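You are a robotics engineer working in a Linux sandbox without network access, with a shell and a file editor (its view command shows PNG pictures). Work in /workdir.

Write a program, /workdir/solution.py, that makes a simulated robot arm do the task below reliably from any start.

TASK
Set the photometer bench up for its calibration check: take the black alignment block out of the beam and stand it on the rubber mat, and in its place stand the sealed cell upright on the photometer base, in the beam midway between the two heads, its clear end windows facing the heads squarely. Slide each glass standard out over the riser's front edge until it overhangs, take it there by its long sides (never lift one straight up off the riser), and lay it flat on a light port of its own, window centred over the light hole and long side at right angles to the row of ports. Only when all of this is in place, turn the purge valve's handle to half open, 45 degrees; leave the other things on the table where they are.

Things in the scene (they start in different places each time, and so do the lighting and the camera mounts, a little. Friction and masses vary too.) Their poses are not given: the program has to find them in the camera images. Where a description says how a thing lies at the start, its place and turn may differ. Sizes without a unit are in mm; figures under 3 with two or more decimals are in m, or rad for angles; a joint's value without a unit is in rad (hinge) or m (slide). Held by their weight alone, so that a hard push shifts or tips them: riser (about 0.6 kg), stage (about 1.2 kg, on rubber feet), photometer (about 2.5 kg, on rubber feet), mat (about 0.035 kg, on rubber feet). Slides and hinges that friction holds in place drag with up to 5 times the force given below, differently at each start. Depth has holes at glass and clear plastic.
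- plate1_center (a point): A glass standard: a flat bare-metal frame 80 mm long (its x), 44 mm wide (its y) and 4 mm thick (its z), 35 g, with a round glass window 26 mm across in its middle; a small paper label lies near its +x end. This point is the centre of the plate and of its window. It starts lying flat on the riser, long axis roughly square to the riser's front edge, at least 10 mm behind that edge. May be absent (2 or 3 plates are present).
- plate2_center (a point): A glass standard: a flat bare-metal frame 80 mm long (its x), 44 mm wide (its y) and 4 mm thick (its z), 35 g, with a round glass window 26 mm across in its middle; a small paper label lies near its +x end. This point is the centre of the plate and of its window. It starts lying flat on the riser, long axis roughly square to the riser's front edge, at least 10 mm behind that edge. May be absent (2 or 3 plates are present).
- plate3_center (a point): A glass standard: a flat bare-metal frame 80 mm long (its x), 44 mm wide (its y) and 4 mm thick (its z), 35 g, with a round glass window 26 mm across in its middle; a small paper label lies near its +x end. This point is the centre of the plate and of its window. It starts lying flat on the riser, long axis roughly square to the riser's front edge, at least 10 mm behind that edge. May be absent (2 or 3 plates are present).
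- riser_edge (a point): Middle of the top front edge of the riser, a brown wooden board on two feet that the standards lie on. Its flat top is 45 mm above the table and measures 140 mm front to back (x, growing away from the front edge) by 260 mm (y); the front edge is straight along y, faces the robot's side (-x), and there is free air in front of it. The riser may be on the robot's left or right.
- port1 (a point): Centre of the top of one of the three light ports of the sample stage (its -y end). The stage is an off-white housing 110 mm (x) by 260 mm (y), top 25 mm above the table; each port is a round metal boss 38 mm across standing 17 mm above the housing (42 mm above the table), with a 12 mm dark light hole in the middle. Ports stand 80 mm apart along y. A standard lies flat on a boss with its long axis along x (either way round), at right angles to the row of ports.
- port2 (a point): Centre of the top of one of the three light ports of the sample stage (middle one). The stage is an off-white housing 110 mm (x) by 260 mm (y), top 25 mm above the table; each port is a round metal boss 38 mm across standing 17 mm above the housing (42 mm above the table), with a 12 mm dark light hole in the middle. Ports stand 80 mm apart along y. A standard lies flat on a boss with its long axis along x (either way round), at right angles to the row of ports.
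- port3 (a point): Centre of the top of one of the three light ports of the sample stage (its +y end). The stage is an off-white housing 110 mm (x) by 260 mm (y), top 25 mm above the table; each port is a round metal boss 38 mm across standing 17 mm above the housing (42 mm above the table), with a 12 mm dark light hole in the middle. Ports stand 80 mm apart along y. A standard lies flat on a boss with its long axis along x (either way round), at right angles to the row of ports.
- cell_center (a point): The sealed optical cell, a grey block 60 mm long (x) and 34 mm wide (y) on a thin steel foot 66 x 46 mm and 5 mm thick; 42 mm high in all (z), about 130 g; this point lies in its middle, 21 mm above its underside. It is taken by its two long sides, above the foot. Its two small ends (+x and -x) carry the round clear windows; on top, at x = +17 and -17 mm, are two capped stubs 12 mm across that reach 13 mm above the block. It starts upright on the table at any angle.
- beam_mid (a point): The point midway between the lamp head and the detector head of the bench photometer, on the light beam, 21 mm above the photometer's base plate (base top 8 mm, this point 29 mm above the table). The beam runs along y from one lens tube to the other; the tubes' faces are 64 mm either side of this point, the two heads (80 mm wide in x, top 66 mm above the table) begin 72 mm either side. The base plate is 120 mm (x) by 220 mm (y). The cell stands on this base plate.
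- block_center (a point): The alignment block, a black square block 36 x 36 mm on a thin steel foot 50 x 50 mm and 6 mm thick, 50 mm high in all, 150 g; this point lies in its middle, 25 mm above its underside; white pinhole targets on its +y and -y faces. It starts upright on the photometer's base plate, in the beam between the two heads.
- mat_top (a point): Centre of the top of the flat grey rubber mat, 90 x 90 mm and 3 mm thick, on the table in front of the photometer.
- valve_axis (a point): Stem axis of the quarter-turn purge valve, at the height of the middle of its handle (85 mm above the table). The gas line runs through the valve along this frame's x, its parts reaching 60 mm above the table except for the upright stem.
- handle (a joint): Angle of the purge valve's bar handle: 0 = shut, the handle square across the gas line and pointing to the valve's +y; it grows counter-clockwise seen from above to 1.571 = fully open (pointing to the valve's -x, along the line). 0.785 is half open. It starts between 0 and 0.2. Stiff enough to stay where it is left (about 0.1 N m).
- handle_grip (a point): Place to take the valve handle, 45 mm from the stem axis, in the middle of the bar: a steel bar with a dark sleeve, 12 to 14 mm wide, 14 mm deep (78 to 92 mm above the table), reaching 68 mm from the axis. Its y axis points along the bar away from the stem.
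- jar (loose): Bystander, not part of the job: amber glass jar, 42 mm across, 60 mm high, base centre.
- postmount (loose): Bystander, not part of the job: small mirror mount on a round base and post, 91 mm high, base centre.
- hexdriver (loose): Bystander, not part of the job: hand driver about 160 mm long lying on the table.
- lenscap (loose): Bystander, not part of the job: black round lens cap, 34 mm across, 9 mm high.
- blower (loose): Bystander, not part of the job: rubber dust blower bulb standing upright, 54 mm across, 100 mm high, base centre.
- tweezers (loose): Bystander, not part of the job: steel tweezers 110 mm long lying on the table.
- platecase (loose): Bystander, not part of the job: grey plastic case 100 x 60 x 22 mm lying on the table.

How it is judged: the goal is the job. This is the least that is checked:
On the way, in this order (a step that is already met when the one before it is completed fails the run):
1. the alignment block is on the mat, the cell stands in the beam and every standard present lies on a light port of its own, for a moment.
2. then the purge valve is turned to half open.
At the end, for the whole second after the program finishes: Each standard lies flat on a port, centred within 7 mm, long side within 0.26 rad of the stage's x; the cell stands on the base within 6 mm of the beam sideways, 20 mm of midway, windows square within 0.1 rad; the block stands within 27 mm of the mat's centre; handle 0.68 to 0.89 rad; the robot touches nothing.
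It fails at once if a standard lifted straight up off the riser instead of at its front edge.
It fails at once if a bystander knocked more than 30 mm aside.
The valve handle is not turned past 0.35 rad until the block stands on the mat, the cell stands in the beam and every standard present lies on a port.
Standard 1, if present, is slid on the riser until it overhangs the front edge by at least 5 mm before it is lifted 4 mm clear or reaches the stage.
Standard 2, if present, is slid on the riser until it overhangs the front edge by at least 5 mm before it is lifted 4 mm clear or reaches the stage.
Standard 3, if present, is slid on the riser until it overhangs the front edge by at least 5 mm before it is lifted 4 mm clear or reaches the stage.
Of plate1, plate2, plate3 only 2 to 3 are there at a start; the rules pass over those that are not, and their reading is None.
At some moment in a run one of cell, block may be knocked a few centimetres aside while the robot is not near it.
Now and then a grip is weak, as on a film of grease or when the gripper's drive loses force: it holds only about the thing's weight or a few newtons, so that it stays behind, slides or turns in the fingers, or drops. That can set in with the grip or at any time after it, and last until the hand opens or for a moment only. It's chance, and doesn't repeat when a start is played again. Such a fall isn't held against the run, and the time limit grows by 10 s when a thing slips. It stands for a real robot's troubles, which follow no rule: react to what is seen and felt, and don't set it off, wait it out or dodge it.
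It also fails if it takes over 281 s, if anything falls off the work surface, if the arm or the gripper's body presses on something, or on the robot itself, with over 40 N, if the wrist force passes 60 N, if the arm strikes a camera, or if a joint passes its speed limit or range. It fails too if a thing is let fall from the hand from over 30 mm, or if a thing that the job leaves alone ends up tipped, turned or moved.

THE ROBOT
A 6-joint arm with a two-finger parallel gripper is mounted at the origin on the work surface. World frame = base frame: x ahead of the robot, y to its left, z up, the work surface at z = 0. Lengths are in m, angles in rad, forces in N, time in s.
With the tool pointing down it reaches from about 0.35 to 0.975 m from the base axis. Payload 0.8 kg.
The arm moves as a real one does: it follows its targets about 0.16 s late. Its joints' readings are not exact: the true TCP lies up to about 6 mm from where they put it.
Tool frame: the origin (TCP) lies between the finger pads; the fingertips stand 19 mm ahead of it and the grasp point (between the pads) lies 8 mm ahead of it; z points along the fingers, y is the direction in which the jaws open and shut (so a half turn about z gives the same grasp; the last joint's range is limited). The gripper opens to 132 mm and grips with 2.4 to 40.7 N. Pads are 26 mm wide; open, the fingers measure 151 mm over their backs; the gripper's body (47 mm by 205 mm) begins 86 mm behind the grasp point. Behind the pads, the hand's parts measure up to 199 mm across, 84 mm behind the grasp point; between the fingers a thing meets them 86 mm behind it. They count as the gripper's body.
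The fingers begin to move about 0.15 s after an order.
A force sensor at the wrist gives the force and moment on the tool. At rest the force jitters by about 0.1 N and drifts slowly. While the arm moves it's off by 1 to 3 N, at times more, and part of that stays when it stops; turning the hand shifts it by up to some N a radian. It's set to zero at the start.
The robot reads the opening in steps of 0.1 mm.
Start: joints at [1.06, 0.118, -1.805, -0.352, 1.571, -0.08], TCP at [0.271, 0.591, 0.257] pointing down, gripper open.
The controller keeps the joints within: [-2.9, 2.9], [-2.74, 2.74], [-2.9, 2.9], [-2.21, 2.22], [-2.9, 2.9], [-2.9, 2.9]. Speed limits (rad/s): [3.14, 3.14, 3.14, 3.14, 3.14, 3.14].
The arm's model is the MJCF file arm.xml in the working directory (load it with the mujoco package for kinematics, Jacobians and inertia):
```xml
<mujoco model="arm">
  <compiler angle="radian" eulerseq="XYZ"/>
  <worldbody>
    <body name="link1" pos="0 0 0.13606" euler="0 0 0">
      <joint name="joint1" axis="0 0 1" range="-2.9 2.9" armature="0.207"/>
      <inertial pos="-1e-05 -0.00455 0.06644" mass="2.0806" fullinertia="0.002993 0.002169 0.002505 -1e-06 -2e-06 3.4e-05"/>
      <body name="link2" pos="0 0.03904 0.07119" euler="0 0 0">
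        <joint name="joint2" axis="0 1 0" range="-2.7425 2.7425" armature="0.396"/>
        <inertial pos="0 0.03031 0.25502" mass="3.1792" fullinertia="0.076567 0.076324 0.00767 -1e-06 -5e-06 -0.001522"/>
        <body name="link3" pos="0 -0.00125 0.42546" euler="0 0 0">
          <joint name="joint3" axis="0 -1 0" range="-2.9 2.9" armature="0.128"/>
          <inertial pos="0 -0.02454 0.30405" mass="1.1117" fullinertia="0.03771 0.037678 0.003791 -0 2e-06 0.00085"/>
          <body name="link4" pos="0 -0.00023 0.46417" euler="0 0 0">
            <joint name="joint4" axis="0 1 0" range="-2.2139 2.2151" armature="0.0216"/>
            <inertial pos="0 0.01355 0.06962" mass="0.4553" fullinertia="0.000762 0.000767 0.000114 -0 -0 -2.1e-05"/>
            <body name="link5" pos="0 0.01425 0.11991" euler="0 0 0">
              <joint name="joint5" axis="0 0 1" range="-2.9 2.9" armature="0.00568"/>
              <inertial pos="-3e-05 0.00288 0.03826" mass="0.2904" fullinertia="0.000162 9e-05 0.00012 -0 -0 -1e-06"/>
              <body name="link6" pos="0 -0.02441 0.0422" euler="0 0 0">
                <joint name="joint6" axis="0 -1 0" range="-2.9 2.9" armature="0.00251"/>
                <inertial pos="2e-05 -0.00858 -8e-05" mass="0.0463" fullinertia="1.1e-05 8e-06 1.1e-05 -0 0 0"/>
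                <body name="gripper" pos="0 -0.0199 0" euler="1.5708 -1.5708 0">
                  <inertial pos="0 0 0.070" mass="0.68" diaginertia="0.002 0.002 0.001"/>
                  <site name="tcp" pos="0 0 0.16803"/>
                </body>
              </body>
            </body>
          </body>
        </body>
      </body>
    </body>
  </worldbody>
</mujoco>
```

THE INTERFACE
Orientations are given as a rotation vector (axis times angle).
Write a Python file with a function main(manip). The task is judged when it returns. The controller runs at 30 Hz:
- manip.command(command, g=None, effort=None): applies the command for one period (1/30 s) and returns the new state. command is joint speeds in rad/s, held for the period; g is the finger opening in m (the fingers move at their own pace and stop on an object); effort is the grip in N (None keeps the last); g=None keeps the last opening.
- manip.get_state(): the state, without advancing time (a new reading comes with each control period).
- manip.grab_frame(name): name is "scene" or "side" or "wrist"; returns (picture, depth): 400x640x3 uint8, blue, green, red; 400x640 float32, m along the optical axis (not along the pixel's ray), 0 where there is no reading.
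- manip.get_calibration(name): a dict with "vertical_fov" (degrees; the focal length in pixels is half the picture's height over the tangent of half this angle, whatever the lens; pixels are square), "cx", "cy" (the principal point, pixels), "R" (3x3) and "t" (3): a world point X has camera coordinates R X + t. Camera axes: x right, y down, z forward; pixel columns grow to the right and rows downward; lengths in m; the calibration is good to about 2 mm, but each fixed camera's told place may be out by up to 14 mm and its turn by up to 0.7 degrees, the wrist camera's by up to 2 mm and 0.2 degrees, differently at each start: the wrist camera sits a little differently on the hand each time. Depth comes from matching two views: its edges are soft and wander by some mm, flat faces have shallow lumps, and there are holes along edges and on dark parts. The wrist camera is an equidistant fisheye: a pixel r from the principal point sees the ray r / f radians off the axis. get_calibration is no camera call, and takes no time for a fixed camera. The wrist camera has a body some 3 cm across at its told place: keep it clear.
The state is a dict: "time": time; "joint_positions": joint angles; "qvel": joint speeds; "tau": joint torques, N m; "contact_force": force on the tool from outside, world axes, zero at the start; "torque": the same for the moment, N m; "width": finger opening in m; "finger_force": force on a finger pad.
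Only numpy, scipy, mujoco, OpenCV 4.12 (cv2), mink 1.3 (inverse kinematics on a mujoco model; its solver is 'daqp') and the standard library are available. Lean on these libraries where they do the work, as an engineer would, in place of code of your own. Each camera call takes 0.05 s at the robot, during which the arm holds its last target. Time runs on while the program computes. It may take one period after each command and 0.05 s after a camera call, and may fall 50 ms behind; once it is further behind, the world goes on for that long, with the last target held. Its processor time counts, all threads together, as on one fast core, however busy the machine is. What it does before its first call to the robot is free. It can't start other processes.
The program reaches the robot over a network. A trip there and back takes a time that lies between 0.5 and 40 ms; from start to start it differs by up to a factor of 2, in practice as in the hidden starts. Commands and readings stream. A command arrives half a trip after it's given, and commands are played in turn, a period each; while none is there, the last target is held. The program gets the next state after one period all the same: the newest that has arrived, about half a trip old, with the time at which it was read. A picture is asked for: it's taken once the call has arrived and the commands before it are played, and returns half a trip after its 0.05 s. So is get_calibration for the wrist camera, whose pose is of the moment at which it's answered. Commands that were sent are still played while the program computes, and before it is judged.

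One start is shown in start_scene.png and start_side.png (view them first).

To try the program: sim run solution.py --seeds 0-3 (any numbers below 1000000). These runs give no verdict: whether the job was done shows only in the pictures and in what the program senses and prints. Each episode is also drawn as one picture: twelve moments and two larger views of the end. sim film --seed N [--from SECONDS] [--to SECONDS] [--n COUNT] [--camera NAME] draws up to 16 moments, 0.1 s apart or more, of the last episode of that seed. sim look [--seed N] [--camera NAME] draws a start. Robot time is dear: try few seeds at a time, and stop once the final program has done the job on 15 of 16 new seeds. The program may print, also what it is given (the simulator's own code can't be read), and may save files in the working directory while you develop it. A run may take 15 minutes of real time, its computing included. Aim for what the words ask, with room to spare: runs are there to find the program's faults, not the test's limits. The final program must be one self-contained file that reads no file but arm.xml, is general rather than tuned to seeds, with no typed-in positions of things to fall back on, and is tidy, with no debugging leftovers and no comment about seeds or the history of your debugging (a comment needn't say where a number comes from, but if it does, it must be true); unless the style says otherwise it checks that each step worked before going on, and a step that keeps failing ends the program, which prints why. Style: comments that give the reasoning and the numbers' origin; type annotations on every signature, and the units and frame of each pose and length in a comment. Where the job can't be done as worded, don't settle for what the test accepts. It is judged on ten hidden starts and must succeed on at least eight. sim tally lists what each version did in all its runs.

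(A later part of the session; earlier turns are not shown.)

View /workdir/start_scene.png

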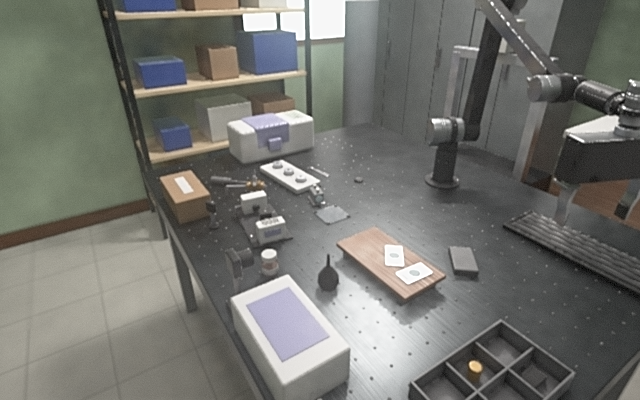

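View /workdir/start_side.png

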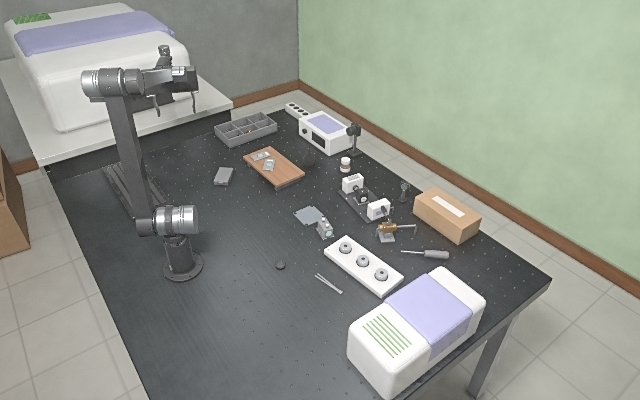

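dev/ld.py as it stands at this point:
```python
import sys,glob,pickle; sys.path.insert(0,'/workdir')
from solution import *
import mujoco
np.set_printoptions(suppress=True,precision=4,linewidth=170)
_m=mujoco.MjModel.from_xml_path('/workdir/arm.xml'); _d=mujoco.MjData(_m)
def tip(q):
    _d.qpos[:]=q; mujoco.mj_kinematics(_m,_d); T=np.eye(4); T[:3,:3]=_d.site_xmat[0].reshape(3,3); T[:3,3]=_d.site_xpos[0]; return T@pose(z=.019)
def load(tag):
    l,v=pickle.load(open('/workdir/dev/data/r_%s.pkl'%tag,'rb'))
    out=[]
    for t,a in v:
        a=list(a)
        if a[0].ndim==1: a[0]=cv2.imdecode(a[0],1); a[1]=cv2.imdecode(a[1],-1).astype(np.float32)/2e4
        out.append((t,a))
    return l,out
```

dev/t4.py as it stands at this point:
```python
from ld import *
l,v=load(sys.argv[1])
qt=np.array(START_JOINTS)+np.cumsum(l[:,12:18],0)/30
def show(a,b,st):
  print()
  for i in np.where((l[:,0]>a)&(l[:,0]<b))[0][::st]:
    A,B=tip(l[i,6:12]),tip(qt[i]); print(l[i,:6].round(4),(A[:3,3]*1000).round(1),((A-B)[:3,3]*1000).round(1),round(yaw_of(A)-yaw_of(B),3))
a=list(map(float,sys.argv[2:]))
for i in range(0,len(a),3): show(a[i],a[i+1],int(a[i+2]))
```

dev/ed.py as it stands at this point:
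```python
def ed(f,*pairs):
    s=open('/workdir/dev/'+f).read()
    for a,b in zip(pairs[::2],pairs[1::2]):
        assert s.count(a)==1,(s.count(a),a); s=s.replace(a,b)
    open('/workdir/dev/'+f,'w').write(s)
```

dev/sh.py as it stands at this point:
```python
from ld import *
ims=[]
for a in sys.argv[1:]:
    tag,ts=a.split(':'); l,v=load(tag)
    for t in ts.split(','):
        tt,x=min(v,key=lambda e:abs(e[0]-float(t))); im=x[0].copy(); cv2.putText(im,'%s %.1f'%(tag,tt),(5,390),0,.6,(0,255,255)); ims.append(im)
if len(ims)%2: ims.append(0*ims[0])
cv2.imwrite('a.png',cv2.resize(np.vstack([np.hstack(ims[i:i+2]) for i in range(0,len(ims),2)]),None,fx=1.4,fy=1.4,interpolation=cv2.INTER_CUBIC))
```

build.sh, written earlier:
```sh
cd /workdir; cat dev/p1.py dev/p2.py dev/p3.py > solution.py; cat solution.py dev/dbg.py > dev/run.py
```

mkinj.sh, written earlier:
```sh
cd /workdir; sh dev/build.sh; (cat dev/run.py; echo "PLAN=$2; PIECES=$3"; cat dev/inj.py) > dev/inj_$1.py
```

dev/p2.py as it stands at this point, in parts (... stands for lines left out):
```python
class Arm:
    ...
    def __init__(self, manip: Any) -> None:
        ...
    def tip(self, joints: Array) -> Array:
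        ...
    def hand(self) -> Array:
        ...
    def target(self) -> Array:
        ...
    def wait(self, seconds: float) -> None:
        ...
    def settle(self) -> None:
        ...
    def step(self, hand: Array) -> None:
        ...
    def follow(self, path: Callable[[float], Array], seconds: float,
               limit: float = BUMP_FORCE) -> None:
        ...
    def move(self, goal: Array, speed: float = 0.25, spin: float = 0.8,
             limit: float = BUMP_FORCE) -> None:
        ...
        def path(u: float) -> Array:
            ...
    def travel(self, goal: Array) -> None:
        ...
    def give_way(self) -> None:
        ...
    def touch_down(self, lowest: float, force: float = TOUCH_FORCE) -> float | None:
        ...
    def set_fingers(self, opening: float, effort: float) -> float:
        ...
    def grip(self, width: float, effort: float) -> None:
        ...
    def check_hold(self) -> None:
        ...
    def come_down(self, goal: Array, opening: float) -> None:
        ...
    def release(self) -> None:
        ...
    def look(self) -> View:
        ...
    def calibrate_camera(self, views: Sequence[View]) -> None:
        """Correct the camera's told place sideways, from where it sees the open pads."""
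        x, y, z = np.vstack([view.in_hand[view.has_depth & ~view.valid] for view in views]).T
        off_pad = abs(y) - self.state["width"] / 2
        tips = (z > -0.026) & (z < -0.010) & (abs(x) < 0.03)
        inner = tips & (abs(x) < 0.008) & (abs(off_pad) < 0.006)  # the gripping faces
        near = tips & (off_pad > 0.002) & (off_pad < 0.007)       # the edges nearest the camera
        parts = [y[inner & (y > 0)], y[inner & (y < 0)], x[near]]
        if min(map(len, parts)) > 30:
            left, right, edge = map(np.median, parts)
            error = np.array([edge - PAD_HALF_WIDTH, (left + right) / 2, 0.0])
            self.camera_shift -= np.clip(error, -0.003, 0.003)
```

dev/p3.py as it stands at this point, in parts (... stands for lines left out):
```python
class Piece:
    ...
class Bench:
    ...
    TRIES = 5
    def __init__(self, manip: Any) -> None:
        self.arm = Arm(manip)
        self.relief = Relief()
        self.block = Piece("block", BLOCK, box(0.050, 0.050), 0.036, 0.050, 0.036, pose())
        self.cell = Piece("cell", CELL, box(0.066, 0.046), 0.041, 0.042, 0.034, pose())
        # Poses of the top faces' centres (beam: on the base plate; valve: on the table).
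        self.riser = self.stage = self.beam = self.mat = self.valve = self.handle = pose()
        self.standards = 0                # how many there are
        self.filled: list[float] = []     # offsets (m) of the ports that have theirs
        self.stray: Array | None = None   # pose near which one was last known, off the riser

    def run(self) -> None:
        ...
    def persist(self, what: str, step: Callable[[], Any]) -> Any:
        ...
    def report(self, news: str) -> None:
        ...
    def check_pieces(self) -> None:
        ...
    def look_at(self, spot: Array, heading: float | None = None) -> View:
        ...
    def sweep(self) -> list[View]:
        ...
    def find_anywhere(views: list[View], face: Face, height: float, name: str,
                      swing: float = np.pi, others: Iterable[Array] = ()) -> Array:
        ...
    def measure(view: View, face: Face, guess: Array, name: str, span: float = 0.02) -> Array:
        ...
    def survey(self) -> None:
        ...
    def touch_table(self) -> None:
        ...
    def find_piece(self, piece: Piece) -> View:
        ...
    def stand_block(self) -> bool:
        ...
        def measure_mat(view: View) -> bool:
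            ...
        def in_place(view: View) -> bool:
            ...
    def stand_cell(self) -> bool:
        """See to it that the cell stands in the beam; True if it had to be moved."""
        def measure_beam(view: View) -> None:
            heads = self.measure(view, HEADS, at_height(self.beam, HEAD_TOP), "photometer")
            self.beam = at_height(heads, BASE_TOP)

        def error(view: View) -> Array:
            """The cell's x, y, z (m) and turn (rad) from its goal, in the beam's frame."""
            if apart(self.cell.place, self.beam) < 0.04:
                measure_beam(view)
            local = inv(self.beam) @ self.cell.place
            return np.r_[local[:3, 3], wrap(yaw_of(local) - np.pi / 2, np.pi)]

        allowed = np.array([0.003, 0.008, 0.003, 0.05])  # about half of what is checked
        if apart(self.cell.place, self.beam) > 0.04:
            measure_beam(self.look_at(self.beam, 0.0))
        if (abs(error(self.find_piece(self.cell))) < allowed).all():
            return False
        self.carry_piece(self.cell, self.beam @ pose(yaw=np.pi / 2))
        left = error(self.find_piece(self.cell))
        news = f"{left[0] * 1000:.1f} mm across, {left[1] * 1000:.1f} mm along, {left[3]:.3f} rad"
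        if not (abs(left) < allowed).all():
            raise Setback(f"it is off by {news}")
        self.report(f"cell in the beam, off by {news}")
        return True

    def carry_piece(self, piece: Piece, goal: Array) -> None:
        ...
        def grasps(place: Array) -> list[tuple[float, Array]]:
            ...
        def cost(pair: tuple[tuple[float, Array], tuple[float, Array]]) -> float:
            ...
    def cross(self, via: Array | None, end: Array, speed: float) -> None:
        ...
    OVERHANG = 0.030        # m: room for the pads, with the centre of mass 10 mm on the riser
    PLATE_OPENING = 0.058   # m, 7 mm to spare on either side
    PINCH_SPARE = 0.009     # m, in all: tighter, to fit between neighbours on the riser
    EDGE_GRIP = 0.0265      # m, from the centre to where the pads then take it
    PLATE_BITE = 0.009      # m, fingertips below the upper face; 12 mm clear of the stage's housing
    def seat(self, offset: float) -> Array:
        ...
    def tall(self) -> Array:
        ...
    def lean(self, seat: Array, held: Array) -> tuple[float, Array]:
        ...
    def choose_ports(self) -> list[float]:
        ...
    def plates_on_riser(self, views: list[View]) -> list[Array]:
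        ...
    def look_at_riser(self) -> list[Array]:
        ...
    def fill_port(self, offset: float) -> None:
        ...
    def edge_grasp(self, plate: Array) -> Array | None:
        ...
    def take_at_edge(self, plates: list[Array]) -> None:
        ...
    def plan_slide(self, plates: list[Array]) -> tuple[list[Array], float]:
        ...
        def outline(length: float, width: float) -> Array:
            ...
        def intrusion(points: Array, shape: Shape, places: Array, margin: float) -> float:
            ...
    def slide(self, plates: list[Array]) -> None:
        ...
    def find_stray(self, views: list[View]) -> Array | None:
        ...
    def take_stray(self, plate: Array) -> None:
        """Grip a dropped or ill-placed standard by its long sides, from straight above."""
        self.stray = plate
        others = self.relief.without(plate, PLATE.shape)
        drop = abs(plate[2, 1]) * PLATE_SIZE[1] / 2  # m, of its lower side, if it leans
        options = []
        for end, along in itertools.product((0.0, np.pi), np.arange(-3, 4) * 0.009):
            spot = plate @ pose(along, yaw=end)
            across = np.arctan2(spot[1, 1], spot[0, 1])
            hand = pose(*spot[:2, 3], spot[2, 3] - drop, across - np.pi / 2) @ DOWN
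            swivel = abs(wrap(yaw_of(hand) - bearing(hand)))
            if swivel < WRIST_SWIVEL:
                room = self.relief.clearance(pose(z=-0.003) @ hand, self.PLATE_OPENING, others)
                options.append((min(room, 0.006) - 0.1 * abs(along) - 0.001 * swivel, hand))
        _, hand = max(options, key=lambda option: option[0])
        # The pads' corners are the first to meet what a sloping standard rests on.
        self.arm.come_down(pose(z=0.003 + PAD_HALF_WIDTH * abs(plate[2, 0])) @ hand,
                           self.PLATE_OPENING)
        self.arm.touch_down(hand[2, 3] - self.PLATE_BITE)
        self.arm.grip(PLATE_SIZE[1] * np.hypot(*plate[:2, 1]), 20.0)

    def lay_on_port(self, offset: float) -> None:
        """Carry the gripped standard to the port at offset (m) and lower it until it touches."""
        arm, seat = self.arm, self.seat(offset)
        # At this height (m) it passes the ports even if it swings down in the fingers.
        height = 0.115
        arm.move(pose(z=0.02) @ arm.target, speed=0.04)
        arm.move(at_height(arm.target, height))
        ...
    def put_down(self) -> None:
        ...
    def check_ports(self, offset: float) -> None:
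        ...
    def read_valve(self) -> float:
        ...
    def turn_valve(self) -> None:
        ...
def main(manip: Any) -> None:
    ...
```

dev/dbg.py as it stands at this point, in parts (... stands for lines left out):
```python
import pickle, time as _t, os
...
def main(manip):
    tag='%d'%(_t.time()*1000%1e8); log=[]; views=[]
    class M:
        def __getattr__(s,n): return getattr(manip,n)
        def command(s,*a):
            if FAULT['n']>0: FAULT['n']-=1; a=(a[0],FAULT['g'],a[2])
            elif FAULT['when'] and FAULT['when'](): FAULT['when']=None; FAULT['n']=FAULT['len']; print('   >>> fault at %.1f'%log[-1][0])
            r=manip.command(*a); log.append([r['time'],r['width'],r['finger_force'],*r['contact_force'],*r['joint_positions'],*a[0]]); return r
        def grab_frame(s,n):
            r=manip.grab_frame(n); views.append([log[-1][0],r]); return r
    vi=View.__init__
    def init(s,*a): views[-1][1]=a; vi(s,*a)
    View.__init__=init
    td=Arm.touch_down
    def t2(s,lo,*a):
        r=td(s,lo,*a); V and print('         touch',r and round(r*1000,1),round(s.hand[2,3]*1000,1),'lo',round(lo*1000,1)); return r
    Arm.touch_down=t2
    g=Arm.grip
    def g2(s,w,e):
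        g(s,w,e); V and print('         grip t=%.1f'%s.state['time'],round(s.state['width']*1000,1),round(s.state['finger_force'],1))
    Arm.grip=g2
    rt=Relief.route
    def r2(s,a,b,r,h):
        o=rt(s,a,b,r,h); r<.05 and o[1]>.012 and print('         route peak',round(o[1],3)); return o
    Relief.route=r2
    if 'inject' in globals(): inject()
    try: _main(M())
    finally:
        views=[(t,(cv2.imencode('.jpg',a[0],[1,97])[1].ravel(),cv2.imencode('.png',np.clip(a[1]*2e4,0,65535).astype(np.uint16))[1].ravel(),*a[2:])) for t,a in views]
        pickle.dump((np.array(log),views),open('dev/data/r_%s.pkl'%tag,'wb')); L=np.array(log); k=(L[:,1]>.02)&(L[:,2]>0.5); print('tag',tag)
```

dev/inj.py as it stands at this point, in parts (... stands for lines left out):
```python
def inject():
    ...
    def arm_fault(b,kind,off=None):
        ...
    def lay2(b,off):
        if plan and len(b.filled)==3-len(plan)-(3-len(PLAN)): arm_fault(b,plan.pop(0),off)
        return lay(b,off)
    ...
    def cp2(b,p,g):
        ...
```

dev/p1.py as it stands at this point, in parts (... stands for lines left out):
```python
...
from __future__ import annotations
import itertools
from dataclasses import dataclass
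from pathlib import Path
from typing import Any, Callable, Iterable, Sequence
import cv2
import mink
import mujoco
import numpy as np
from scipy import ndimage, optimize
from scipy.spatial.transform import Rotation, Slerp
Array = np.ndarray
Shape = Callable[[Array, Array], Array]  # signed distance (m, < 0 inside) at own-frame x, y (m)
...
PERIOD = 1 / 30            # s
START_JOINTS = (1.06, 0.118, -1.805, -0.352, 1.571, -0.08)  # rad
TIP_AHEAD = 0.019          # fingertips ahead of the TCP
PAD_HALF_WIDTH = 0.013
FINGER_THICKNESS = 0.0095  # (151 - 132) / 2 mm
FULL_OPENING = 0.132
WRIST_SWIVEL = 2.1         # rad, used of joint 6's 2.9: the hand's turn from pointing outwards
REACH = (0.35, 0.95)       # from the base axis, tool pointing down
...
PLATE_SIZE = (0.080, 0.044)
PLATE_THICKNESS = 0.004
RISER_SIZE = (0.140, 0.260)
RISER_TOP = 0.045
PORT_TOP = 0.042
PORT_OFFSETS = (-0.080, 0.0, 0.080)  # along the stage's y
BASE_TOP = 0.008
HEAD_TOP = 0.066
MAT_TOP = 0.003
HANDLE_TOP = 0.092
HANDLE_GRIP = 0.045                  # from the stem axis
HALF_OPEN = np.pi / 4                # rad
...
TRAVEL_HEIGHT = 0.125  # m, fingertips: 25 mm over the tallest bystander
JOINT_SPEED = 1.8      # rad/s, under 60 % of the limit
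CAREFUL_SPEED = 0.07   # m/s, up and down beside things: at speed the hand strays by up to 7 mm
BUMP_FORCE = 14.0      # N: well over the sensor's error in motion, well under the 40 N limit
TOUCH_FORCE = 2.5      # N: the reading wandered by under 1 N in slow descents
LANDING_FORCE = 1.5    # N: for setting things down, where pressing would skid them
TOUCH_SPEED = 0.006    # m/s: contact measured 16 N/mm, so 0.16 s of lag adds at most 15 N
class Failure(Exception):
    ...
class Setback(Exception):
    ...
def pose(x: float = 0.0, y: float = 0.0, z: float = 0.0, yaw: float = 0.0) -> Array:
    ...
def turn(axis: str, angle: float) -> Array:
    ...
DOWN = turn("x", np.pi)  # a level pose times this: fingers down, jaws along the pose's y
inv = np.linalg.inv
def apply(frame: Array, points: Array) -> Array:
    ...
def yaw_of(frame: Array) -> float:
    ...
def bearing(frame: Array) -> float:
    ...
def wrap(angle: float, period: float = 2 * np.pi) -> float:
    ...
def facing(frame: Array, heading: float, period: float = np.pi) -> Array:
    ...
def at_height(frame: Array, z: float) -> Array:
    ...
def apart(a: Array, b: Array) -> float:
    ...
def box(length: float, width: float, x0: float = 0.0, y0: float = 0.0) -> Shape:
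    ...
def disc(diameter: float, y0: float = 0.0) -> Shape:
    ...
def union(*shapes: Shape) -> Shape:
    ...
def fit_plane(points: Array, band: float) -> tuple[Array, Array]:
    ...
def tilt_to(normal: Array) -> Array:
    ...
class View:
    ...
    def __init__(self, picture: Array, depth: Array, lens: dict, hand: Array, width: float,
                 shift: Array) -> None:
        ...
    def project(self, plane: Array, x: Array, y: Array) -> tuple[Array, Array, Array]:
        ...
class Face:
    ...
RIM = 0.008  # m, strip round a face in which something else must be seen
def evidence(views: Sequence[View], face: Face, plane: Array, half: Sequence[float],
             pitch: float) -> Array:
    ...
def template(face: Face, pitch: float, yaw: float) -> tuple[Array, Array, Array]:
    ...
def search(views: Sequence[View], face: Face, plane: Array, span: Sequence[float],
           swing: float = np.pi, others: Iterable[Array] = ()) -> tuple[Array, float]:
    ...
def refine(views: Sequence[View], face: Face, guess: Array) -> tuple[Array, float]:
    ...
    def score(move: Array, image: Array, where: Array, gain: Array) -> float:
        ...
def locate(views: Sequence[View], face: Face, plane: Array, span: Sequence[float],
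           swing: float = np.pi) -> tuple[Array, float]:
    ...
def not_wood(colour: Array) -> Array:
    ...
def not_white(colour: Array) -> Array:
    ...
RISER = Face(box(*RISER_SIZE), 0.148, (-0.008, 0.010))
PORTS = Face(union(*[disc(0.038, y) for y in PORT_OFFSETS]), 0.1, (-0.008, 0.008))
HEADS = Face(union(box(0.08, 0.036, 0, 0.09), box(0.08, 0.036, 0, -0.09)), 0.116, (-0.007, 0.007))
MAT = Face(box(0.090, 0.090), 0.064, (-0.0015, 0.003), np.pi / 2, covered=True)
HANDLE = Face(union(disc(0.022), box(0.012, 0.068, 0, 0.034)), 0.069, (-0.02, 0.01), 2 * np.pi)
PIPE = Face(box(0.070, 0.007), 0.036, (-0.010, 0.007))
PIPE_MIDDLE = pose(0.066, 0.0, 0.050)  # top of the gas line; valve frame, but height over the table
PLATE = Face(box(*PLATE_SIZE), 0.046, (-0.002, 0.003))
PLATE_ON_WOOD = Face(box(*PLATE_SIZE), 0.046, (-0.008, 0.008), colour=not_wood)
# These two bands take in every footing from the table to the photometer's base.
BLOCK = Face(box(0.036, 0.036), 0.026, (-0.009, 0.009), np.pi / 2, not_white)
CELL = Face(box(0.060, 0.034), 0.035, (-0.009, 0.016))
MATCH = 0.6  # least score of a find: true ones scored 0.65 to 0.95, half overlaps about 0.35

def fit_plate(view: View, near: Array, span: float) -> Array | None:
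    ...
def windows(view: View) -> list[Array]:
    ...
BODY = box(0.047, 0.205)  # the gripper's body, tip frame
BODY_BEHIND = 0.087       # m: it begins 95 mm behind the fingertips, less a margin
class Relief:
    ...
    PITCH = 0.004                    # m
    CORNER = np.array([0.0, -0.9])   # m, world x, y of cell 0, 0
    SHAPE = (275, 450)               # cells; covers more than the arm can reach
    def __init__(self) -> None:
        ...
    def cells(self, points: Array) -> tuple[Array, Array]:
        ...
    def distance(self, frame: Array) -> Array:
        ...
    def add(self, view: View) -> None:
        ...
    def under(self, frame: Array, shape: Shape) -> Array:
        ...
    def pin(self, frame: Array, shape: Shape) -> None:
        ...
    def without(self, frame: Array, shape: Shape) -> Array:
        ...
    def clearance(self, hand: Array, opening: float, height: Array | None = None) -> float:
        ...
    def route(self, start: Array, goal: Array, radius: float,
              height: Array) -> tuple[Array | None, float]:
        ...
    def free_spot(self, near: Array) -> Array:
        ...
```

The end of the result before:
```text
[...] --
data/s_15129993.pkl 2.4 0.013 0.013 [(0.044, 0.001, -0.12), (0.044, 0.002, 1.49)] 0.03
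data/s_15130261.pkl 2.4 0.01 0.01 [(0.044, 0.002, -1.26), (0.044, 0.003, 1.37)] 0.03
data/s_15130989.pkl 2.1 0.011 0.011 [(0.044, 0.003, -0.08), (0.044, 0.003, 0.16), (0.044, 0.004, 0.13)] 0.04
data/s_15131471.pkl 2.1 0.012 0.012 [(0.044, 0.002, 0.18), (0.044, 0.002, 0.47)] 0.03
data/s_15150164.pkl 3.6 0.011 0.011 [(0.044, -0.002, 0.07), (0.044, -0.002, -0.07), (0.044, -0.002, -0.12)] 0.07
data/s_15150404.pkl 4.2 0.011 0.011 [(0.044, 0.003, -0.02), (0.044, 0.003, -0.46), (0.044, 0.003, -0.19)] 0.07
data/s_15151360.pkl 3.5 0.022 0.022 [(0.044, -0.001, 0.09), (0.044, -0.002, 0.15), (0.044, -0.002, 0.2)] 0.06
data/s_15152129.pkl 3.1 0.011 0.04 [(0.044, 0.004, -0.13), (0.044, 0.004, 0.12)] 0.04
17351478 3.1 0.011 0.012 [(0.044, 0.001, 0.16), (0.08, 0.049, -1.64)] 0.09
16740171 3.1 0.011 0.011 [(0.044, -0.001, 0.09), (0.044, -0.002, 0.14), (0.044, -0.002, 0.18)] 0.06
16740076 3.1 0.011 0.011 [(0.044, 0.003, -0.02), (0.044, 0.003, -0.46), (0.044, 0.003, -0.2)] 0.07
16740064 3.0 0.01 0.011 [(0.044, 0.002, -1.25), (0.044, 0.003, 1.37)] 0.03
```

```bash
cd /workdir/dev; sh mkinj.sh a "[('mid',.004,8),('stage',.004,8)]" "[]"; sh mkinj.sh b "[('high',.004,8),('mid',.0004,4)]" "['cell']"; cd ..; sim run dev/inj_a.py --seeds 15 & sleep 3; sim run dev/inj_b.py --seeds 16; wait
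```

```text
seed 15: ran (114.36 s, 1.12 s of it while the program computed)
  peaks (forces smoothed over 0.04 s; joint_speed as a share of its limit): {'wrist_N': 11.85, 'joint_speed': 0.48}
  printed:
      10.2 s  found everything, with 3 standards
      33.9 s  block on the mat, 0.9 mm off centre
             route peak 0.055
      55.1 s  could not stand the cell in the beam: it is off by 4.7 mm across, 2.8 mm along, 0.005 rad
      69.5 s  could not stand the cell in the beam: it is off by 4.4 mm across, -1.0 mm along, -0.016 rad
      83.7 s  could not stand the cell in the beam: it is off by 4.8 mm across, -0.7 mm along, 0.001 rad
      97.9 s  could not stand the cell in the beam: it is off by 4.8 mm across, -0.7 mm along, -0.011 rad
     112.1 s  could not stand the cell in the beam: it is off by 4.5 mm across, 0.6 mm along, 0.011 rad
     113.0 s  stopped: could not stand the cell in the beam in 5 tries: it is off by 4.5 mm across, 0.6 mm along, 0.011 rad
    tag 18017418
seed 15 drawn, picture: /workdir/pics/film_31_15.png
1 run
seed 16: ran (167.57 s, 1.74 s of it while the program computed)
  peaks (forces smoothed over 0.04 s; joint_speed as a share of its limit): {'wrist_N': 16.78, 'joint_speed': 0.61}
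  printed:
      10.2 s  found everything, with 2 standards
      34.0 s  block on the mat, 1.0 mm off centre
       >>> fault at 43.9
      44.8 s  could not stand the cell in the beam: it slipped out of the fingers
      67.0 s  cell in the beam, off by 1.2 mm across, -0.4 mm along, -0.004 rad
      87.4 s  could not lay a standard on its port: it slipped out of the fingers
       >>> fault at 88.6
     110.8 s  standard 1 on its port, off by 0.9 mm, 0.004 rad
       >>> fault at 133.6
     143.6 s  standard 2 on its port, off by 0.6 mm, 0.002 rad
     161.9 s  valve at 0.783 rad
     166.0 s  done
    tag 18019892
seed 16 drawn, picture: /workdir/pics/film_32_16.png
1 run
```

```bash
cd /workdir/dev; cat > t6.py <<'E'
from ld import *
for tag in sys.argv[1:]:
    l,v=load(tag); print(tag,v[-1][1][5]*1000)
    V=View(*v[0][1]); x,y,z=V.in_hand[V.has_depth&~V.valid].T; off=abs(y)-.066; tips=(z>-.026)&(z<-.01)&(abs(x)<.03); near=tips&(off>.002)&(off<.007)
    print(np.percentile(x[near&(y>0)],[10,30,50,70,90])*1000,np.percentile(x[near&(y<0)],[10,30,50,70,90])*1000)
    for t,a in v:
        if 30<t<72:
            V=View(*a); h,s=locate([V],HEADS,pose(*V.camera[:2,3],.066),(.04,.04),.3)
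            if s>.7:
                c,s=locate([V],CELL,at_height(h,.05),(.03,.03)); print(round(t,1),h[:2,3],yaw_of(h),c[:2,3],round(s,2),V.hand[:3,3],round((V.hand[2,3]-a[3][2,3])*1000,1))
E
python3 t6.py 18017418 18019892; python3 t4.py 18017418 60.5 62.3 3 64 67 3
```

```text
18017418 [3.     2.1837 0.    ]
[15.6236 16.0982 16.3919 16.592  16.7345] [-10.0827  15.8101  16.0626  16.2425  16.4996]
36.0 [ 0.6956 -0.0338] 0.10137749465233592 [ 0.6528 -0.0543] 0.0 [ 0.6312 -0.0327  0.1241] 2.0
55.0 [ 0.6954 -0.0338] 0.10137060719706982 [ 0.6999 -0.0304] 0.93 [ 0.6368 -0.0338  0.1244] 2.0
57.1 [ 0.6957 -0.0339] 0.10019973349046529 [ 0.6999 -0.0299] 0.95 [ 0.6399 -0.0304  0.124 ] 2.0
69.4 [ 0.6957 -0.034 ] 0.09992163026897863 [ 0.7004 -0.0341] 0.93 [ 0.637  -0.034   0.1245] 2.0
71.3 [ 0.6958 -0.0341] 0.10198847584207293 [ 0.7004 -0.0347] 0.94 [ 0.6403 -0.0347  0.124 ] 2.0
18019892 [0.7802 0.2917 0.    ]
[12.843  13.1057 13.2083 13.3555 13.6001] [12.1399 12.6423 12.8392 13.0051 13.245 ]
36.1 [ 0.6203 -0.1035] -0.061241318406741456 [ 0.6163 -0.0742] -0.0 [ 0.5595 -0.1046  0.1236] 1.6
48.7 [ 0.6204 -0.1038] -0.058487306384958374 [ 0.6175 -0.0749] -0.01 [ 0.5604 -0.1036  0.1236] 1.6
66.9 [ 0.6205 -0.1038] -0.058779012526306025 [ 0.6217 -0.1043] 0.92 [ 0.5616 -0.1036  0.1239] 1.6

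[60.5167  0.052   0.     -0.4827 -1.6595 -0.8775] [700.1 -29.8  52.9] [ 0.2  0.1 14.2] -0.0
[60.6167  0.052   0.     -0.1141 -1.5774 -0.9191] [700.  -29.8  43.2] [ 0.1  0.1 10.4] -0.0
[60.7167  0.052   0.     -0.6829 -1.7789 -0.5556] [699.9 -29.8  36.1] [0.  0.2 6.2] -0.0
[60.8167  0.052   0.     -0.4898 -1.6838 -0.9993] [700.  -29.8  31.9] [0.1 0.1 2.8] -0.0
[60.9167  0.052   0.      0.0227 -1.891  -0.897 ] [700.2 -29.8  30.3] [0.3 0.1 1.2] -0.0
[61.0167  0.0512  0.     -0.2929 -1.7059 -0.733 ] [700.4 -29.8  29.9] [0.5 0.1 0.8] 0.0
[61.1167  0.0361  0.0366 -0.2211 -1.7219 -1.3877] [700.2 -29.9  29.6] [0.3 0.1 0.5] 0.001
[61.2167  0.0339 24.9534 -0.37   -1.7537 -1.215 ] [700.2 -29.9  29.6] [0.3 0.  0.5] 0.0
[61.3167  0.0339 24.955  -0.3608 -1.3386 -1.041 ] [700.2 -29.9  29.6] [0.2 0.  0.3] 0.0
[61.4167  0.0339 24.9553 -0.1944 -1.6118 -1.1599] [700.2 -29.9  29.6] [ 0.3  0.  -1.2] 0.0
[61.5167  0.0339 24.9548 -0.1764 -1.4788 -0.8815] [700.2 -29.9  29.6] [ 0.3  0.  -5. ] 0.0
[61.6167  0.0339 24.9462  0.4038 -1.4056  0.2254] [699.7 -29.9  29.6] [ -0.2   0.  -10.2] 0.0
[61.7167  0.0339 24.9494 -0.6552 -1.7617 -2.7831] [696.3 -30.   30. ] [ -3.6  -0.  -14.9] 0.0
[61.8167  0.0339 24.9484 -0.268  -1.4205 -2.1721] [696.1 -30.   35.1] [ -3.8  -0.  -13.6] 0.0
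[61.9167  0.0339 24.9494 -0.4057 -1.346  -1.7243] [696.6 -29.7  41.5] [-3.4  0.3 -8.8] 0.0
[62.0167  0.0339 24.9491 -0.8426 -1.4289 -2.1896] [695.7 -29.5  44. ] [-4.2  0.5 -6.4] 0.0
[62.1167  0.0339 24.9491 -0.5022 -1.5323 -1.9099] [696.9 -29.6  46.7] [-1.   2.3 -3.7] -0.007
[62.2167  0.0339 24.9491 -0.6227 -1.4075 -1.9114] [697.3 -29.6  49. ] [ 1.5  4.1 -1.4] -0.007

[64.0167  0.0339 24.9496 -0.1868 -1.9227 -1.5773] [695.9 -33.9  32.5] [ 0.1 -0.1  1. ] -0.0
[64.1167  0.0339 24.9487 -0.213  -1.5276 -1.8777] [695.9 -33.9  32. ] [ 0.1 -0.1  1. ] -0.0
[64.2167  0.0339 24.9486 -0.2152 -1.5719 -2.1262] [695.9 -33.9  31.4] [ 0.1 -0.1  1. ] -0.0
[64.3167  0.0339 24.9491 -0.4179 -1.5064 -1.7487] [695.9 -33.9  30.8] [ 0.1 -0.1  1. ] -0.0
[64.4167  0.0339 24.9493 -0.3413 -1.4573 -1.6999] [695.9 -33.9  30.2] [ 0.2 -0.1  1. ] -0.0
[64.5167  0.0339 24.9558 -0.4498 -1.5566 -1.8747] [695.9 -33.9  29.6] [ 0.1 -0.1  1. ] -0.0
[64.6167  0.0339 24.9551 -0.5012 -1.7261 -0.9534] [696.4 -34.   29.6] [ 0.6 -0.2  1.7] -0.0
[64.7167  0.0339 24.961  -1.1916 -1.7227  0.1208] [696.9 -34.1  29.6] [ 1.1 -0.2 -0.5] -0.0
[64.8167  0.0339 24.9591 -0.5579 -1.6527 -0.1172] [696.9 -34.1  29.6] [ 1.2 -0.3 -0.5] -0.0
[64.9167  0.0339 24.9558 -0.2266 -1.608  -0.4299] [696.9 -34.1  29.6] [ 1.2 -0.3 -0.5] -0.0
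[65.0167  0.0339 24.9568  0.0792 -1.8464  0.1717] [696.8 -34.   29.6] [ 1.  -0.2 -0.5] -0.0
[65.1167  0.0339 19.9622 -0.0929 -1.6236  0.3566] [696.7 -34.   29.6] [ 0.9 -0.2 -0.5] -0.0
[65.2167  0.0346  0.      0.1084 -1.8734  0.1563] [696.5 -34.   29.5] [ 0.7 -0.2 -0.6] -0.0
[65.3167  0.0479  0.     -0.7445 -1.7083 -0.7891] [694.4 -33.8  27.5] [-1.4  0.  -2.6] -0.0
[65.4167  0.0514  0.     -0.1266 -1.4967 -0.9366] [694.9 -33.8  28. ] [-0.9 -0.  -2.1] -0.0
[65.5167  0.052   0.     -0.8833 -1.6228 -1.1888] [694.4 -33.8  27.5] [-1.4  0.1 -2.6] -0.0
[65.6167  0.052   0.     -0.515  -1.8091 -0.471 ] [694.8 -33.8  28. ] [-0.9  0.  -2.3] -0.0
[65.7167  0.052   0.     -0.027  -1.9572 -0.7105] [694.4 -33.8  27.5] [-1.3  0.1 -4. ] -0.0
[65.8167  0.052   0.      0.1505 -1.5337 -0.4559] [694.5 -33.8  28.9] [-1.3  0.  -6.6] -0.0
[65.9167  0.052   0.     -0.9363 -1.1171 -0.9915] [694.1 -33.7  32. ] [ -1.6   0.1 -10.2] -0.0
[66.0167  0.052   0.     -0.4945 -1.264  -1.3507] [693.2 -33.6  36.8] [ -2.6   0.2 -14.9] -0.0
[66.1167  0.052   0.     -0.0029 -1.1239 -0.3934] [691.8 -33.4  44. ] [ -4.    0.4 -19.3] -0.0
[66.2167  0.052   0.     -0.5703 -1.333  -1.7613] [691.6 -33.4  54.1] [ -4.2   0.4 -21.9] -0.0
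[66.3167  0.052   0.      0.0544 -1.2492 -1.4975] [693.9 -33.7  68.6] [ -1.8   0.1 -20.2] -0.0
[66.4167  0.052   0.     -0.8654 -0.6757 -1.5833] [695.2 -33.8  82.5] [ -0.6  -0.  -17.8] -0.0
[66.5167  0.052   0.     -1.6766 -1.5362 -1.3759] [695.6 -33.9  94.8] [ -0.2  -0.  -15.1] -0.0
[66.6167  0.052   0.     -0.0289 -3.2258 -0.7975] [695.9 -33.9 105.4] [  0.1  -0.1 -11.3] -0.0
[66.7167  0.052   0.     -1.5029 -1.8651 -1.3326] [696.  -33.9 113.4] [ 0.2 -0.1 -7.1] -0.0
[66.8167  0.052   0.     -0.4668 -1.2957 -0.9444] [695.9 -33.9 118.4] [ 0.2 -0.1 -3.4] -0.0
[66.9167  0.052   0.     -0.2203 -1.9757 -0.5305] [695.8 -33.9 120.7] [ 0.  -0.1 -1.2] -0.0
```

```bash
cd /workdir/dev; python3 - <<'E'
from ed import ed
s=open('p2.py').read()
a=s.index('        off_pad = abs(y)')
s=s[:a]+'''        half = self.state["width"] / 2
        tips = (z > -0.026) & (z < -0.010) & (abs(x) < 0.03)
        faces = tips & (abs(x) < 0.008) & (abs(abs(y) - half) < 0.006)  # the gripping faces
        if min((faces & (y > 0)).sum(), (faces & (y < 0)).sum()) < 100:
            raise Setback("the finger pads are not to be seen")
        across = (np.median(y[faces & (y > 0)]) + np.median(y[faces & (y < 0)])) / 2
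        # The fingers' narrow sides that face the camera lie half a pad's width from the middle.
        sides = tips & (x > 0.008) & (abs(abs(y - across) - half - 0.0045) < 0.0025)
        along = np.median(x[sides]) - PAD_HALF_WIDTH
        self.camera_shift = self.camera_shift - [along, across, 0.0]
'''
open('p2.py','w').write(s)
ed('p3.py','''        self.carry_piece(self.cell, self.beam @ pose(yaw=np.pi / 2))
        left = error(self.find_piece(self.cell))
''','''        self.carry_piece(self.cell, self.beam @ pose(self.cell_aim, yaw=np.pi / 2))
        left = error(self.find_piece(self.cell))
        if abs(left[0]) < 0.007:  # no more than the arm's own error, which would recur
            self.cell_aim -= left[0]
''','''        self.standards = 0 ''','''        self.cell_aim = 0.0               # m, across the beam: where to send the cell
        self.standards = 0 ''')
ed('dbg.py',"views[-1][1]=a;","views[-1][1]=a;")
E
sh build.sh; cat > t7.py <<'E'
from ld import *
for fn in sorted(glob.glob('data/s_*')):
    fr,_=pickle.load(open(fn,'rb')); Vs=[View(f['im'],f['de'],f['cal'],tip(f['q']),.132,np.zeros(3)) for f in fr[2:]]
    a=Arm.__new__(Arm); a.state={'width':.132}; a.camera_shift=np.zeros(3); a.calibrate_camera(Vs); print(a.camera_shift*1000)
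for tag in ['18017418','18019892']:
    Vs=[View(*a[:5],np.zeros(3)) for t,a in load(tag)[1][:5]];a.camera_shift=np.zeros(3); a.calibrate_camera(Vs); print(a.camera_shift*1000)
E
python3 t7.py; sed -i 's/if plan and len(b.filled)==3-len(plan)-(3-len(PLAN)): arm_fault/FAULT["when"]=None\n        if plan and len(b.filled)>=len(PLAN)-len(plan): arm_fault/' inj.py;  sh mkinj.sh a "[('mid',.004,8),('stage',.004,8),('lift',.004,8)]" "[]"; sh mkinj.sh b "[('high',.004,8),('mid',.0006,7)]" "[]"; cd ..; sim run dev/inj_a.py --seeds 15 & sleep 3; sim run dev/inj_b.py --seeds 17; wait
```

```text
[ 0.0394 -0.5168  0.    ]
[0.3126 0.7975 0.    ]
[-0.3255  0.1578  0.    ]
[-1.1881 -0.1613  0.    ]
[-0.0723 -0.6093  0.    ]
[1.1456 1.5196 0.    ]
[0.4543 0.9469 0.    ]
[ 1.5699 -0.4144  0.    ]
[-0.2993  2.1798  0.    ]
[0.7241 0.2902 0.    ]
seed 17: ran (182.58 s, 1.93 s of it while the program computed)
  peaks (forces smoothed over 0.04 s; joint_speed as a share of its limit): {'wrist_N': 15.53, 'joint_speed': 0.68}
  printed:
      10.2 s  found everything, with 2 standards
      27.1 s  could not stand the block on the mat: it slipped out of the fingers
      44.1 s  block on the mat, 1.1 mm off centre
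      62.3 s  cell in the beam, off by 1.3 mm across, 0.3 mm along, -0.007 rad
       >>> fault at 84.0
      84.9 s  could not lay a standard on its port: it slipped out of the fingers
     112.5 s  standard 1 on its port, off by 1.2 mm, -0.001 rad
       >>> fault at 135.1
     135.9 s  could not lay a standard on its port: it slipped out of the fingers
     157.3 s  standard 2 on its port, off by 1.8 mm, 0.006 rad
     176.1 s  valve at 0.754 rad
     181.1 s  done
    tag 18597504
seed 17 drawn, picture: /workdir/pics/film_34_17.png
1 run
seed 15: ran (226.32 s, 2.15 s of it while the program computed)
  peaks (forces smoothed over 0.04 s; joint_speed as a share of its limit): {'wrist_N': 14.46, 'joint_speed': 0.63}
  printed:
      10.2 s  found everything, with 3 standards
      34.4 s  block on the mat, 0.8 mm off centre
             route peak 0.055
      55.7 s  cell in the beam, off by 1.0 mm across, 0.4 mm along, -0.007 rad
       >>> fault at 79.5
      80.3 s  could not lay a standard on its port: it slipped out of the fingers
     101.1 s  standard 1 on its port, off by 2.5 mm, 0.003 rad
       >>> fault at 121.3
     122.1 s  could not lay a standard on its port: it slipped out of the fingers
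     143.2 s  standard 2 on its port, off by 1.7 mm, 0.002 rad
       >>> fault at 161.1
     162.0 s  could not lay a standard on its port: it slipped out of the fingers
     184.3 s  standard 3 on its port, off by 2.2 mm, 0.003 rad
     202.7 s  block on the mat, 1.2 mm off centre
     220.9 s  valve at 0.815 rad
     224.8 s  done
    tag 18594499
seed 15 drawn, picture: /workdir/pics/film_33_15.png
1 run
```

```bash
cd /workdir/dev; python3 sh.py 18597504:88,138 18594499:83,124,164,186; python3 -c "
from ld import *
for t in ['18597504','18594499']: print([round(t,1) for t,a in load(t)[1]])"
```

View /workdir/dev/a.png

```text
[2.3, 4.3, 6.2, 8.2, 10.1, 21.1, 23.0, 30.9, 32.9, 44.0, 46.0, 48.0, 62.2, 64.8, 68.2, 79.9, 87.3, 89.6, 91.9, 93.7, 105.4, 112.5, 115.8, 129.7, 137.8, 139.5, 150.0, 157.2, 159.5, 161.1, 163.4, 165.6, 176.0, 178.7, 181.0]
[2.3, 4.3, 6.2, 8.2, 10.1, 21.4, 23.6, 34.3, 36.7, 38.7, 55.6, 58.1, 61.3, 73.0, 82.8, 84.5, 94.2, 101.0, 104.1, 114.9, 124.4, 126.2, 136.2, 143.1, 146.3, 157.5, 164.6, 166.0, 177.2, 184.2, 187.5, 189.4, 191.2, 192.6, 202.6, 204.4, 206.1, 207.8, 209.9, 220.8, 223.0, 224.8]
```

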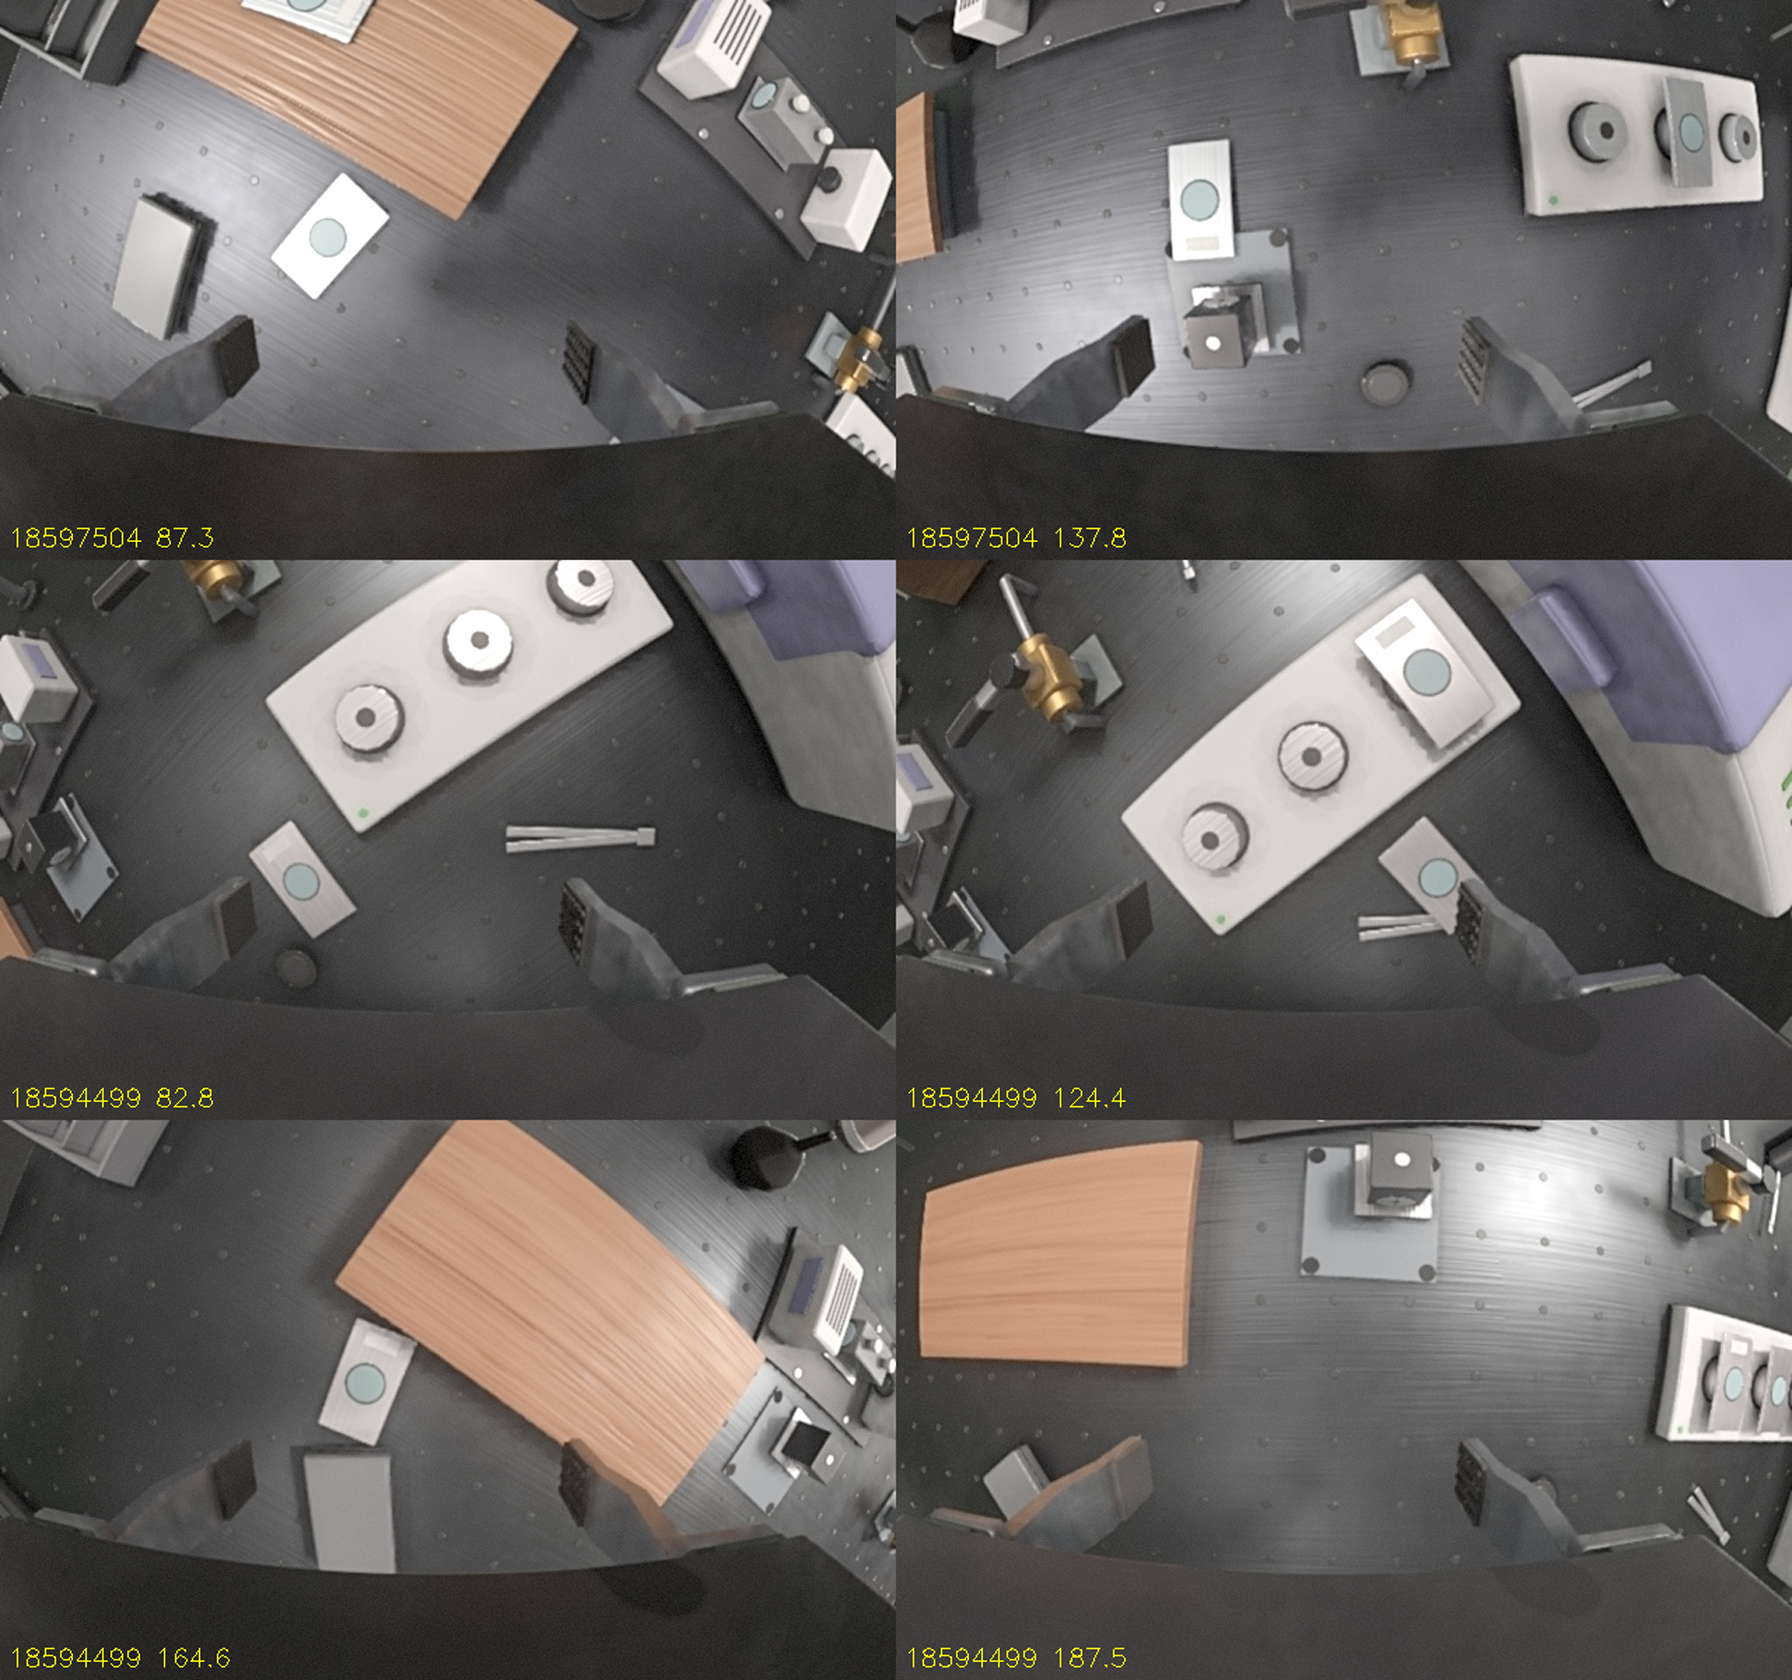

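```bash
cd /workdir/dev; python3 - <<'E'
from ed import ed
ed('p1.py',"PLATE = Face(box(*PLATE_SIZE), 0.046, (-0.002, 0.003))","PLATE = Face(box(*PLATE_SIZE), 0.046, (-0.002, 0.003), covered=True)")
ed('p3.py','''        self.arm.grip(PLATE_SIZE[1] * np.hypot(*plate[:2, 1]), 20.0)
''','''        self.arm.grip(PLATE_SIZE[1] * np.hypot(*plate[:2, 1]), 20.0)
        corners = np.array([[x, y, 0.0] for x in (-0.5, 0.5) for y in (-0.5, 0.5)]) * [*PLATE_SIZE, 0]
        x, y, z = apply(inv(self.riser) @ plate, corners).T
        under = (RISER.shape(x, y) < 0.008) & (z < -0.01)
        if under.any():  # it has slid under the board: draw it out the way it went in
            out = self.arm.target[:2, 3] - apply(plate, corners[under])[:, :2].mean(axis=0)
            out *= (0.012 - RISER.shape(x, y)[under].min()) * 1.5 / np.linalg.norm(out)
            self.arm.move(pose(*out, 0.001) @ self.arm.target, speed=0.03)
''')
E
sh build.sh; cat > t8.py <<'E'
from ld import *
for tag,ts in [('18597504',(87.3,93.7,137.8)),('18594499',(82.8,124.4,164.6,184.2))]:
  l,v=load(tag)
  for t,a in v:
    if min(abs(t-x) for x in ts)<.1:
        V=View(*a); print(t,V.camera[:2,3])
        for w in windows(V): p=fit_plate(V,w,.012); print('   ',w,None if p is None else (p[:3,3],p[2,2].round(3),round(refine([V],PLATE,p)[1],2)))
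E
python3 t8.py
cat > hang.py <<'E'

def inject():
    eg=Bench.edge_grasp; n=[0]
    def eg2(b,p):
        h=eg(b,p)
        if h is None or len(b.filled)>=2: return h
        return h@pose(-0.005,0,-.008)@turn('y',[0.8,0.3][len(b.filled)])@pose(z=.009)
    Bench.edge_grasp=eg2
E
cat run.py hang.py > inj_c.py; cd ..; sim run dev/inj_c.py --seeds 8
```

```text
87.3167 [0.52   0.2782]
93.7167 [0.4628 0.3193]
137.825 [ 0.505  -0.0738]
    [ 0.5293 -0.334   0.0467] (array([ 0.53  , -0.3318,  0.0465]), np.float64(1.0), 0.93)
    [0.5069 0.0215 0.0066] (array([0.5066, 0.0215, 0.0062]), np.float64(0.999), 0.94)
82.7583 [ 0.4266 -0.3483]
    [ 0.414  -0.2084  0.0043] (array([ 0.4138, -0.2091,  0.004 ]), np.float64(1.0), 0.93)
124.4083 [ 0.4587 -0.4188]
    [ 0.3438 -0.4125  0.0064] (array([ 0.3438, -0.4123,  0.0061]), np.float64(0.999), 0.71)
164.5583 [0.5053 0.2884]
    [0.4326 0.3059 0.0042] (array([0.4328, 0.3058, 0.004 ]), np.float64(1.0), 0.84)
184.2333 [ 0.4698 -0.4191]
    [ 0.4677 -0.3232  0.0465] (array([ 0.4692, -0.3246,  0.0463]), np.float64(1.0), 0.94)
    [ 0.4611 -0.402   0.0466] (array([ 0.4642, -0.4042,  0.0462]), np.float64(1.0), 0.93)
seed 8: ran (193.95 s, 1.7 s of it while the program computed)
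  peaks (forces smoothed over 0.04 s; joint_speed as a share of its limit): {'wrist_N': 14.72, 'joint_speed': 0.6}
  printed:
      10.2 s  found everything, with 3 standards
             route peak 0.067
      42.0 s  block on the mat, 1.1 mm off centre
      58.7 s  cell in the beam, off by 1.5 mm across, -2.3 mm along, -0.005 rad
      89.1 s  could not lay a standard on its port: it has turned in the fingers
     109.5 s  standard 1 on its port, off by 1.3 mm, -0.006 rad
     140.1 s  standard 2 on its port, off by 1.5 mm, 0.002 rad
     170.9 s  standard 3 on its port, off by 3.4 mm, -0.015 rad
     188.3 s  valve at 0.779 rad
     192.4 s  done
    tag 19233078
seed 8 drawn, picture: /workdir/pics/film_35_8.png
1 run
```

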